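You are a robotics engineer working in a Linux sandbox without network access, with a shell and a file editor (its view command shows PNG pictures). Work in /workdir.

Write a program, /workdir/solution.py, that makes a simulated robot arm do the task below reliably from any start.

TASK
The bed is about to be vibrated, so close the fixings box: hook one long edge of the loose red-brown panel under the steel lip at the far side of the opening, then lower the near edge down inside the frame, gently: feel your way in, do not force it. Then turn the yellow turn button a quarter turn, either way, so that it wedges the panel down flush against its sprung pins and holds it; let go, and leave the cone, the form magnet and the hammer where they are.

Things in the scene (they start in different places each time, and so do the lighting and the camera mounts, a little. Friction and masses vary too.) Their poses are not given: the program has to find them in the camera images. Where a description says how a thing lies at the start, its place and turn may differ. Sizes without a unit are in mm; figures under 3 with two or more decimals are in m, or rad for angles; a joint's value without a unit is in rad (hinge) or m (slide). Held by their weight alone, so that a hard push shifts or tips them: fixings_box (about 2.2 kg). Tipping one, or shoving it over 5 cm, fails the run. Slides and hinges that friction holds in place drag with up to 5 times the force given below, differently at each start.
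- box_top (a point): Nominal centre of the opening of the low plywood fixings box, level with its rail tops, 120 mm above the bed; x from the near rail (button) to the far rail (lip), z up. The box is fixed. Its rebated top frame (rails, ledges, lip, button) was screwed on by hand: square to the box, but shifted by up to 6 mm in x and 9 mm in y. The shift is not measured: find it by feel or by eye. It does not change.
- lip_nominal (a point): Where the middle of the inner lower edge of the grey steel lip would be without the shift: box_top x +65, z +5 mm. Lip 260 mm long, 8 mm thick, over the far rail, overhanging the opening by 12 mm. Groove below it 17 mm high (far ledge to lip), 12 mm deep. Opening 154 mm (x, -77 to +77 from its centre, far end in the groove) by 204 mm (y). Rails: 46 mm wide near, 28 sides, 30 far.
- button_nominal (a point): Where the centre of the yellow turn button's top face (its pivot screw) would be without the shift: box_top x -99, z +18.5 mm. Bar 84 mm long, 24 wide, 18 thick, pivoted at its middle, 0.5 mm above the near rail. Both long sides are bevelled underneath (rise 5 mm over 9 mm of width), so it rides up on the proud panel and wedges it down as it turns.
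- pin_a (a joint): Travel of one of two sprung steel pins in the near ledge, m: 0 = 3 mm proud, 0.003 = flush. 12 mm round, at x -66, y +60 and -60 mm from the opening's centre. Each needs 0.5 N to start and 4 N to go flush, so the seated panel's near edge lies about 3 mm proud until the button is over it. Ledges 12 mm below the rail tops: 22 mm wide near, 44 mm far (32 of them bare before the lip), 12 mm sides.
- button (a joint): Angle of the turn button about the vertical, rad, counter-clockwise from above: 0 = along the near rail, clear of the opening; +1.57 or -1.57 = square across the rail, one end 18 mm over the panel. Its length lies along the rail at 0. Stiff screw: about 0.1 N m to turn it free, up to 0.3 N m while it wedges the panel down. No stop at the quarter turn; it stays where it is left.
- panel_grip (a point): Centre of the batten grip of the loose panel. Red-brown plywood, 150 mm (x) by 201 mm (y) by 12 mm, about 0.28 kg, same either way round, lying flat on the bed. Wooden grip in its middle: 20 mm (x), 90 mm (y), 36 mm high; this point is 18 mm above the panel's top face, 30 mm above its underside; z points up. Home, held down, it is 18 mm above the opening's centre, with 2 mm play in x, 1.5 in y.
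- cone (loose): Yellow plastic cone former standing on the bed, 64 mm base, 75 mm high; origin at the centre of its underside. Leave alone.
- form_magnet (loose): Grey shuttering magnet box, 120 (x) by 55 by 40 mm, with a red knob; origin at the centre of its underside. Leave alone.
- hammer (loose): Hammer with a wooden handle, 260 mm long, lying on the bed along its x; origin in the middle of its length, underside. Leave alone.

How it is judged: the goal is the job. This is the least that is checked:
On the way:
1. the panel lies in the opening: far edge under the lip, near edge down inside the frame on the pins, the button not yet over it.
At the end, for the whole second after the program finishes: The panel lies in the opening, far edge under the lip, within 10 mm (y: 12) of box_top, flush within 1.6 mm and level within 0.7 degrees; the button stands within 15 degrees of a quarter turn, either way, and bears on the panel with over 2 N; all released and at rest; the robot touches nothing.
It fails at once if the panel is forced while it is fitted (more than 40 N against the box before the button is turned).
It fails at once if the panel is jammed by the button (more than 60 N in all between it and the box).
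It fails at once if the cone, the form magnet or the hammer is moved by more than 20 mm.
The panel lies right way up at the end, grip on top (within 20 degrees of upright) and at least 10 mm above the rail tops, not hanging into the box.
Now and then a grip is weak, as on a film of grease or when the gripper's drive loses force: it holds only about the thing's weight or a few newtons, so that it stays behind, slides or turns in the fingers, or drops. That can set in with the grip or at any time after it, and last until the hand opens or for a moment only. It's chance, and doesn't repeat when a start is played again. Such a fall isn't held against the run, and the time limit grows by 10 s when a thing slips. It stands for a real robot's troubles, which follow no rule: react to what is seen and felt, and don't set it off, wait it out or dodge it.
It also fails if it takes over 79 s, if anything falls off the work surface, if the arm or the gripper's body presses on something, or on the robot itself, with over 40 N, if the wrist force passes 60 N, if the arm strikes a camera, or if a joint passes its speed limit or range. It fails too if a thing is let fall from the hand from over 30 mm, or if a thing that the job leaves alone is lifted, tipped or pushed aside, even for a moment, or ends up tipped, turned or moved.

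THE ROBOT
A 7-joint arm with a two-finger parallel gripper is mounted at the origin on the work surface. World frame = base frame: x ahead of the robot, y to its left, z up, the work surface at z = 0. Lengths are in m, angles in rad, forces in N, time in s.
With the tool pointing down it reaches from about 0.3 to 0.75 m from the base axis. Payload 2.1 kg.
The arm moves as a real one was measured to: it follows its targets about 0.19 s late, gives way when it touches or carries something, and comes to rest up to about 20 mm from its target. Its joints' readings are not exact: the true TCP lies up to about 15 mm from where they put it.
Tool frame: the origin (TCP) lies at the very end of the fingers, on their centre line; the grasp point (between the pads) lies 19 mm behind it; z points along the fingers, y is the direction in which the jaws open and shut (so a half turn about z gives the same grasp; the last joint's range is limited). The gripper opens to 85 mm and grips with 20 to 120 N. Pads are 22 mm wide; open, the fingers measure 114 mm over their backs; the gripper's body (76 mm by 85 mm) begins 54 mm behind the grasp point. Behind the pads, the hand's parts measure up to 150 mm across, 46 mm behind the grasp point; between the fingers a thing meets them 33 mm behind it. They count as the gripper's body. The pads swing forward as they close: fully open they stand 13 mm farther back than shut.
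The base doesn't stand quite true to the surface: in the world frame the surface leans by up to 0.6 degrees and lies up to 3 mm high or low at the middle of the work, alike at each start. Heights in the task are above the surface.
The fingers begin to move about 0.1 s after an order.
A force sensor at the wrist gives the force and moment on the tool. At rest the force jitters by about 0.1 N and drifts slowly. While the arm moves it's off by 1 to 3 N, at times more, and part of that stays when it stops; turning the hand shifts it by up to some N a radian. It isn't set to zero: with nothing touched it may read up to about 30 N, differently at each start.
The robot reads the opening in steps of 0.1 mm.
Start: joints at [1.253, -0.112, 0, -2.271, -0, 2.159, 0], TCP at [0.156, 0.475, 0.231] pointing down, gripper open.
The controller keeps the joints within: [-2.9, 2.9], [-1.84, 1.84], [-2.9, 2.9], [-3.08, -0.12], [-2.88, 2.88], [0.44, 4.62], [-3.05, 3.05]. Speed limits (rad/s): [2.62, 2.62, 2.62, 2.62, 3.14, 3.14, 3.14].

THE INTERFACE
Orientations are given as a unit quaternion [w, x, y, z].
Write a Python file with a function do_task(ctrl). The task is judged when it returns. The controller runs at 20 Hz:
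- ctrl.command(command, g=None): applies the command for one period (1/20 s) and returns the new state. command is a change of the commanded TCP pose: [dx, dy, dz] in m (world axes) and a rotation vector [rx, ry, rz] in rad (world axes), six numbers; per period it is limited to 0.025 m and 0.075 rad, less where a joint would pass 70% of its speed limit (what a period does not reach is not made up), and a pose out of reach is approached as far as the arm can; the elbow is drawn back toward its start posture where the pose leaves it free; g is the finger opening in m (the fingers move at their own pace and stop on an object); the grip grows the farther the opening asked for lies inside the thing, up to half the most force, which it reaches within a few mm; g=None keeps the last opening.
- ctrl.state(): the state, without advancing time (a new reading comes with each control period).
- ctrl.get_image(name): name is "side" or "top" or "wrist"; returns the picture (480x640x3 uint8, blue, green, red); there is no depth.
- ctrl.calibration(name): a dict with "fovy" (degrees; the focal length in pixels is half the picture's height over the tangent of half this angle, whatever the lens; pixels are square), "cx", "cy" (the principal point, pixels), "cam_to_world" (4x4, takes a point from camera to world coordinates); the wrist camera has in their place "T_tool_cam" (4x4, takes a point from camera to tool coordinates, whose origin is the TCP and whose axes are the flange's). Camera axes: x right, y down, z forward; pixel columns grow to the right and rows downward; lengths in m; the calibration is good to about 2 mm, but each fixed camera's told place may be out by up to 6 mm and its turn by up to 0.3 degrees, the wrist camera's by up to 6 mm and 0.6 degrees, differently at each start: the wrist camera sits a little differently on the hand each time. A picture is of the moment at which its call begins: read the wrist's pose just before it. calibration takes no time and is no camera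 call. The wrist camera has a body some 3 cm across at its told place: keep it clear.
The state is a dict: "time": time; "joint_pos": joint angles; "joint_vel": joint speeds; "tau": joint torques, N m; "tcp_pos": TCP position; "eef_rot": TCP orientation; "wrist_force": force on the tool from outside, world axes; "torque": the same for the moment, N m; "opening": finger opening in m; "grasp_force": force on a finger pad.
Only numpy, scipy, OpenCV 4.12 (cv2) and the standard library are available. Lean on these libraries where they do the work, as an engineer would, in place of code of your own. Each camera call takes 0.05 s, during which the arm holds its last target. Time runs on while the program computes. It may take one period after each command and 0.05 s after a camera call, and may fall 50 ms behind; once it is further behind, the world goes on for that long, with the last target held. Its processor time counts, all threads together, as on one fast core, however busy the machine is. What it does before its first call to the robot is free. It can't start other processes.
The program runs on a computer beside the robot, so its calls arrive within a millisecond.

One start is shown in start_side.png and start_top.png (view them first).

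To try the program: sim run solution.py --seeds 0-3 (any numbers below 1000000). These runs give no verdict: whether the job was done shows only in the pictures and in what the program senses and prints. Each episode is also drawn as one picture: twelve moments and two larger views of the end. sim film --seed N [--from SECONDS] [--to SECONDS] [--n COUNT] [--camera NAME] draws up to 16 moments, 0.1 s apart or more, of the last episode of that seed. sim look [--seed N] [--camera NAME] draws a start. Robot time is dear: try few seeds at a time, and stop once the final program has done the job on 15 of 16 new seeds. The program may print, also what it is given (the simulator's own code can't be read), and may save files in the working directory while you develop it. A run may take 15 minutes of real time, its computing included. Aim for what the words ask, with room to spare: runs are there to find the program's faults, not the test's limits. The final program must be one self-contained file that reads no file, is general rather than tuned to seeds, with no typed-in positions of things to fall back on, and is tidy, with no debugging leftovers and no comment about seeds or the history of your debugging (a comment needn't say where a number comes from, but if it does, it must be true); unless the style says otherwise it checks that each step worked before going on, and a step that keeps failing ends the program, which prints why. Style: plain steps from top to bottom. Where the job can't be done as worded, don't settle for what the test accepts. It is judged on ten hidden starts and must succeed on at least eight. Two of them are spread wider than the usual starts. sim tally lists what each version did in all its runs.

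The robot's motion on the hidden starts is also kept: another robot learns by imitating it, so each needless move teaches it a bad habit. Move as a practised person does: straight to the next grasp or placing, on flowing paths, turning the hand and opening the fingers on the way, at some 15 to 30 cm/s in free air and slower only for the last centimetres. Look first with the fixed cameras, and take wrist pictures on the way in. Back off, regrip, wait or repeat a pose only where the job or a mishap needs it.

View /workdir/start_side.png

View /workdir/start_top.png

```bash
cd /workdir; ls -la; sim --help; sim run --help; sim look --help; sim film --help; nproc; python3 -V
```

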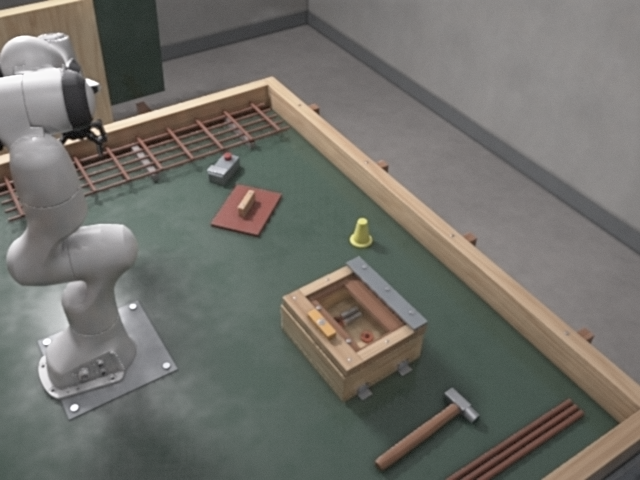

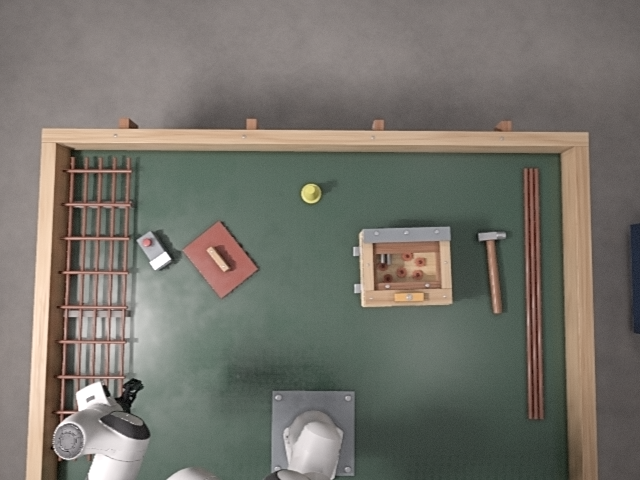

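```text
total 780
drwxr-xr-x  3 agent agent   4096 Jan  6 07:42 .
drwxr-xr-x 23 root  root    4096 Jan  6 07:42 ..
drwxr-xr-x  2 agent agent   4096 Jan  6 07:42 pics
-rw-r--r--  1 agent agent 396506 Jan  1  1970 start_side.png
-rw-r--r--  1 agent agent 388808 Jan  1  1970 start_top.png
usage: sim [-h] {run,look,film,tally} ...

positional arguments:
  {run,look,film,tally}

options:
  -h, --help            show this help message and exit
usage: sim run [-h] [--seeds SEEDS] [--film] program

positional arguments:
  program

options:
  -h, --help     show this help message and exit
  --seeds SEEDS
  --film
usage: sim look [-h] [--seed SEED] [--camera CAMERA]

options:
  -h, --help       show this help message and exit
  --seed SEED
  --camera CAMERA
usage: sim film [-h] [--seed SEED] [--from START] [--to STOP] [--n N]
                [--camera CAMERA]

options:
  -h, --help       show this help message and exit
  --seed SEED
  --from START
  --to STOP
  --n N
  --camera CAMERA
4
Python 3.13.15
```

```bash
cd /workdir; for s in 0 1 2 3 4 5; do sim look --seed $s; done; sim look --seed 0 --camera wrist; ls -la pics; sim tally
```

```text
picture: /workdir/pics/look_1.png
picture: /workdir/pics/look_2.png
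picture: /workdir/pics/look_3.png
picture: /workdir/pics/look_4.png
picture: /workdir/pics/look_5.png
picture: /workdir/pics/look_6.png
picture: /workdir/pics/look_7.png
total 2812
drwxr-xr-x 2 agent agent   4096 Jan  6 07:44 .
drwxr-xr-x 3 agent agent   4096 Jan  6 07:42 ..
-rw-r--r-- 1 agent agent 397416 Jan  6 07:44 look_1.png
-rw-r--r-- 1 agent agent 409043 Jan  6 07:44 look_2.png
-rw-r--r-- 1 agent agent 400417 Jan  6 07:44 look_3.png
-rw-r--r-- 1 agent agent 402658 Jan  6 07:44 look_4.png
-rw-r--r-- 1 agent agent 393607 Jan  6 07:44 look_5.png
-rw-r--r-- 1 agent agent 406683 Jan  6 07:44 look_6.png
-rw-r--r-- 1 agent agent 445376 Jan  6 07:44 look_7.png
no runs yet
```

```bash
cd /workdir; python3 -c "
import cv2,numpy as np
I=[cv2.imread(f'pics/look_{i}.png') for i in range(1,8)]
print([i.shape for i in I])
cv2.imwrite('pics/m.png',np.vstack([np.hstack(I[:3]),np.hstack(I[3:6])]))"
```

View /workdir/pics/m.png

View /workdir/pics/look_7.png

```text
[(480, 640, 3), (480, 640, 3), (480, 640, 3), (480, 640, 3), (480, 640, 3), (480, 640, 3), (480, 640, 3)]
```

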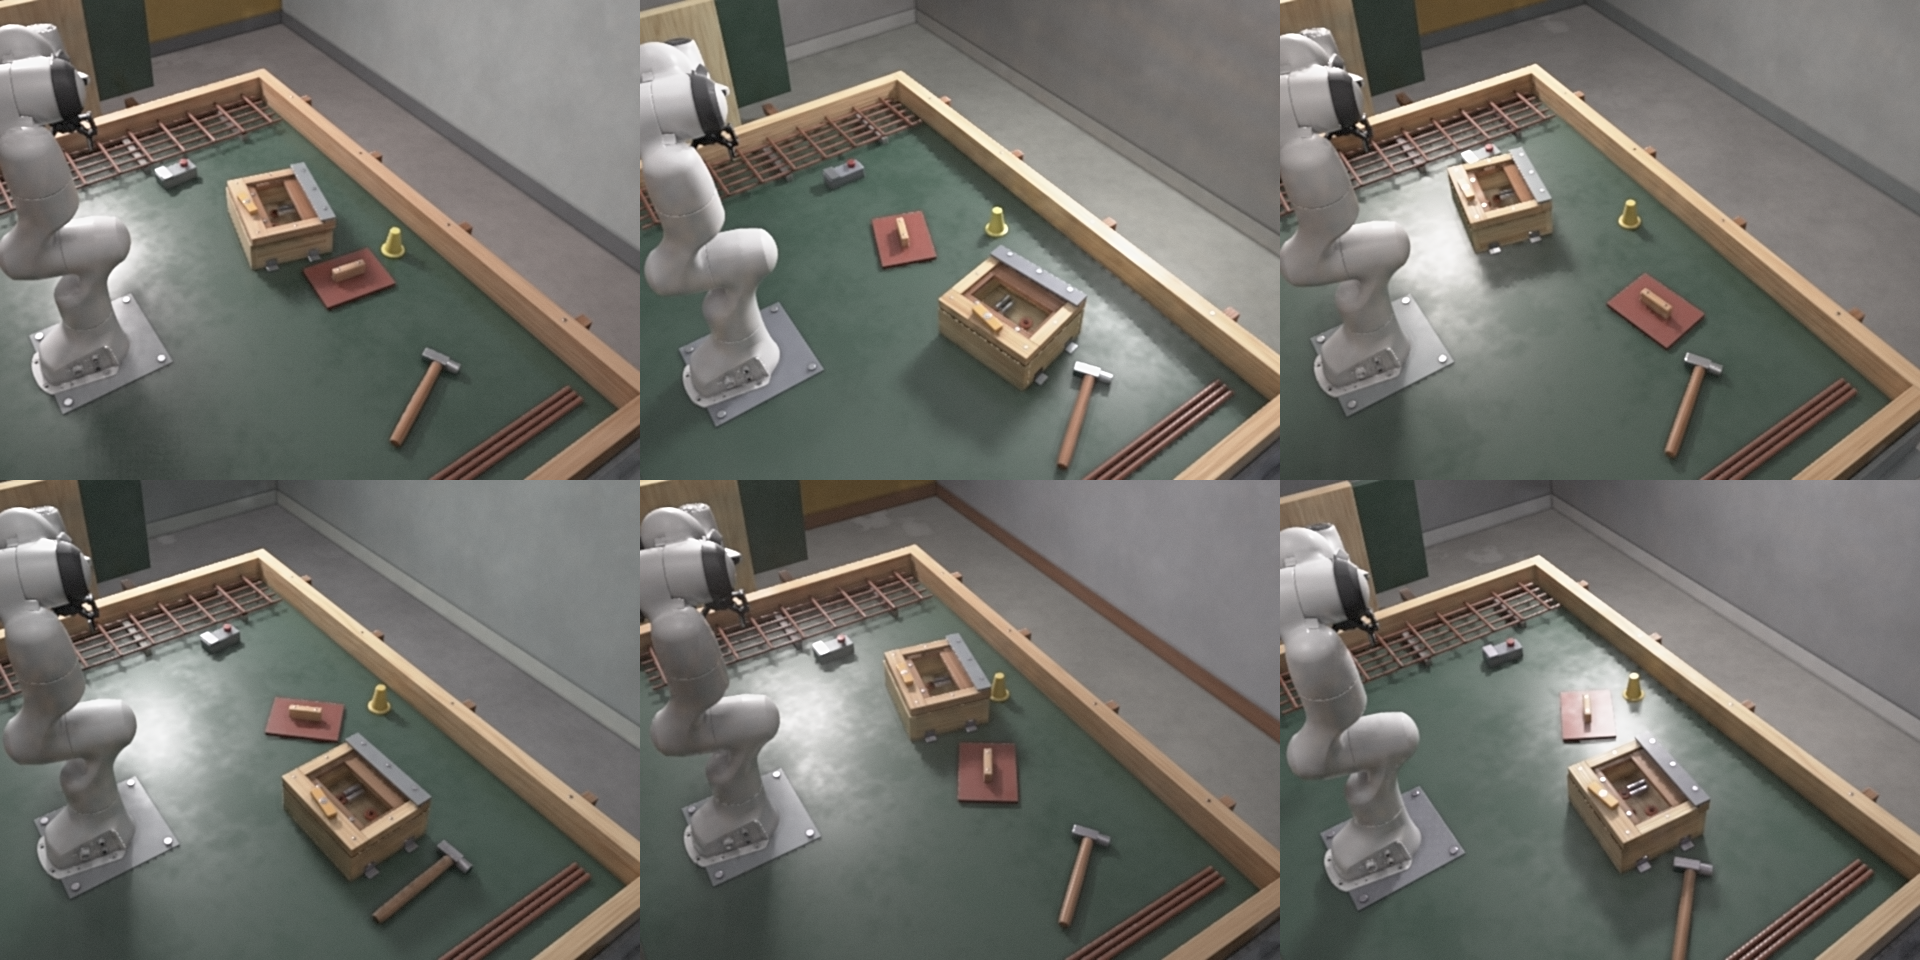

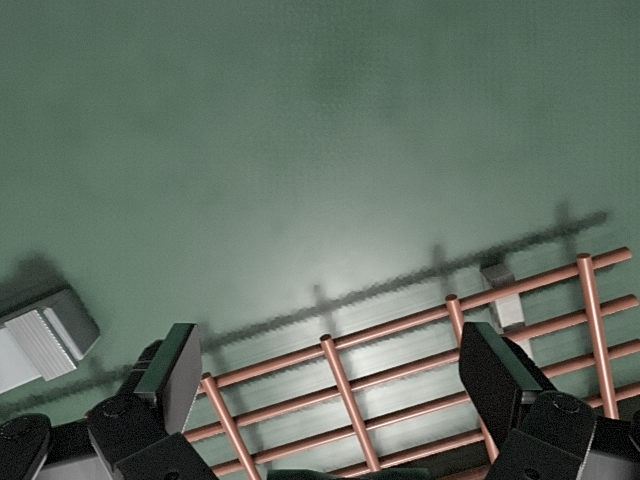

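```bash
cd /workdir; mkdir -p dev data; cat > dev/grab.py <<'E'
import numpy as np, pickle, time, os
def do_task(ctrl):
    d={'state':ctrl.state()}
    for n in ('top','side','wrist'):
        d[n]=ctrl.get_image(n); d['cal_'+n]=ctrl.calibration(n)
    np.set_printoptions(precision=4,suppress=True)
    print(d['state']); print([d['cal_'+n] for n in ('top','side','wrist')]); print(os.getcwd())
    pickle.dump(d,open('/workdir/data/start_%d.pkl'%time.time_ns(),'wb'))
E
time sim run dev/grab.py --seeds 0-1; ls data; for s in $(seq 0 11); do sim look --seed $s --camera top; done
```

```text
seed 0: ran (1.45 s)
  peaks (forces smoothed over 0.04 s; joint_speed as a share of its limit): {'wrist_N': 0.03, 'joint_speed': 0.0}
  printed:
    {'time': 0.0, 'joint_pos': array([ 1.253 , -0.1065,  0.0001, -2.2703, -0.    ,  2.1592,  0.0001]), 'joint_vel': array([-0.0023, -0.001 , -0.0019, -0.0003,  0.001 ,  0.0032,  0.0007]), 'tau': array([ -0.1575, -27.5394,  -0.2114,  23.255 ,   0.6552,   2.5226,
            -0.0026]), 'tcp_pos': array([0.1561, 0.4747, 0.229 ]), 'eef_rot': array([ 0.0013,  0.8101,  0.5863, -0.0018]), 'wrist_force': array([ 2.9268,  5.633 , -9.4357]), 'torque': array([ 0.1378, -0.1799, -0.0665]), 'grasp_force': 0.0, 'opening': 0.085375}
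    [{'fovy': 51.47019234354026, 'cx': 327.13498029591966, 'cy': 246.49009667429783, 'cam_to_world': array([[-0.0074, -0.9979,  0.0647,  0.4762],
           [-1.    ,  0.0074,  0.0005, -0.0461],
           [-0.001 , -0.0647, -0.9979,  1.6148],
           [ 0.    ,  0.    ,  0.    ,  1.    ]])}, {'fovy': 40.43769269332599, 'cx': 312.9622473268216, 'cy': 238.76538172513764, 'cam_to_world': array([[ 0.8351, -0.3691,  0.4079, -0.1159],
           [-0.5501, -0.5632,  0.6166, -1.0865],
           [ 0.0021, -0.7393, -0.6733,  1.2423],
           [ 0.    ,  0.    ,  0.    ,  1.    ]])}, {'fovy': 57.06886280371316, 'cx': 309.8958992885214, 'cy': 231.49849611421672, 'T_tool_cam': array([[ 0.0001,  0.9546,  0.2979, -0.0761],
           [-1.    , -0.0001,  0.0008,  0.0047],
           [ 0.0008, -0.2979,  0.9546, -0.1433],
           [ 0.    ,  0.    ,  0.    ,  1.    ]])}]
    /workdir
seed 1: ran (1.45 s)
  peaks (forces smoothed over 0.04 s; joint_speed as a share of its limit): {'wrist_N': 0.03, 'joint_speed': 0.0}
  printed:
    {'time': 0.0, 'joint_pos': array([ 1.253 , -0.1065,  0.    , -2.2703, -0.    ,  2.1593, -0.    ]), 'joint_vel': array([-0.002 , -0.0002,  0.0024,  0.0016,  0.0013,  0.0015,  0.0013]), 'tau': array([ -0.1486, -27.473 ,  -0.1795,  23.334 ,   0.7143,   2.5481,
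            -0.0037]), 'tcp_pos': array([0.1561, 0.4747, 0.229 ]), 'eef_rot': array([ 0.0013,  0.8101,  0.5863, -0.0018]), 'wrist_force': array([ 0.8409, -5.3647, -2.433 ]), 'torque': array([-0.0579,  0.0115, -0.061 ]), 'grasp_force': 0.0, 'opening': 0.085375}
    [{'fovy': 51.47019234354026, 'cx': 327.13498029591966, 'cy': 246.49009667429783, 'cam_to_world': array([[-0.0202, -0.9972,  0.072 ,  0.4587],
           [-0.9998,  0.0205,  0.004 , -0.0355],
           [-0.0054, -0.0719, -0.9974,  1.636 ],
           [ 0.    ,  0.    ,  0.    ,  1.    ]])}, {'fovy': 40.43769269332599, 'cx': 312.9622473268216, 'cy': 238.76538172513764, 'cam_to_world': array([[ 0.8206, -0.4026,  0.4056, -0.1162],
           [-0.571 , -0.548 ,  0.6113, -1.0722],
           [-0.0239, -0.7332, -0.6796,  1.2567],
           [ 0.    ,  0.    ,  0.    ,  1.    ]])}, {'fovy': 57.06886280371316, 'cx': 309.8958992885214, 'cy': 231.49849611421672, 'T_tool_cam': array([[ 0.0001,  0.9546,  0.2979, -0.0761],
           [-1.    , -0.0001,  0.0008,  0.0047],
           [ 0.0008, -0.2979,  0.9546, -0.1433],
           [ 0.    ,  0.    ,  0.    ,  1.    ]])}]
    /workdir
2 run
start_1799221478706278232.pkl
start_1799221478791480693.pkl
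picture: /workdir/pics/look_8.png
picture: /workdir/pics/look_9.png
picture: /workdir/pics/look_10.png
picture: /workdir/pics/look_11.png
picture: /workdir/pics/look_12.png
picture: /workdir/pics/look_13.png
picture: /workdir/pics/look_14.png
picture: /workdir/pics/look_15.png
picture: /workdir/pics/look_16.png
picture: /workdir/pics/look_17.png
picture: /workdir/pics/look_18.png
picture: /workdir/pics/look_19.png

real	0m2.650s
user	0m0.024s
sys	0m0.008s
```

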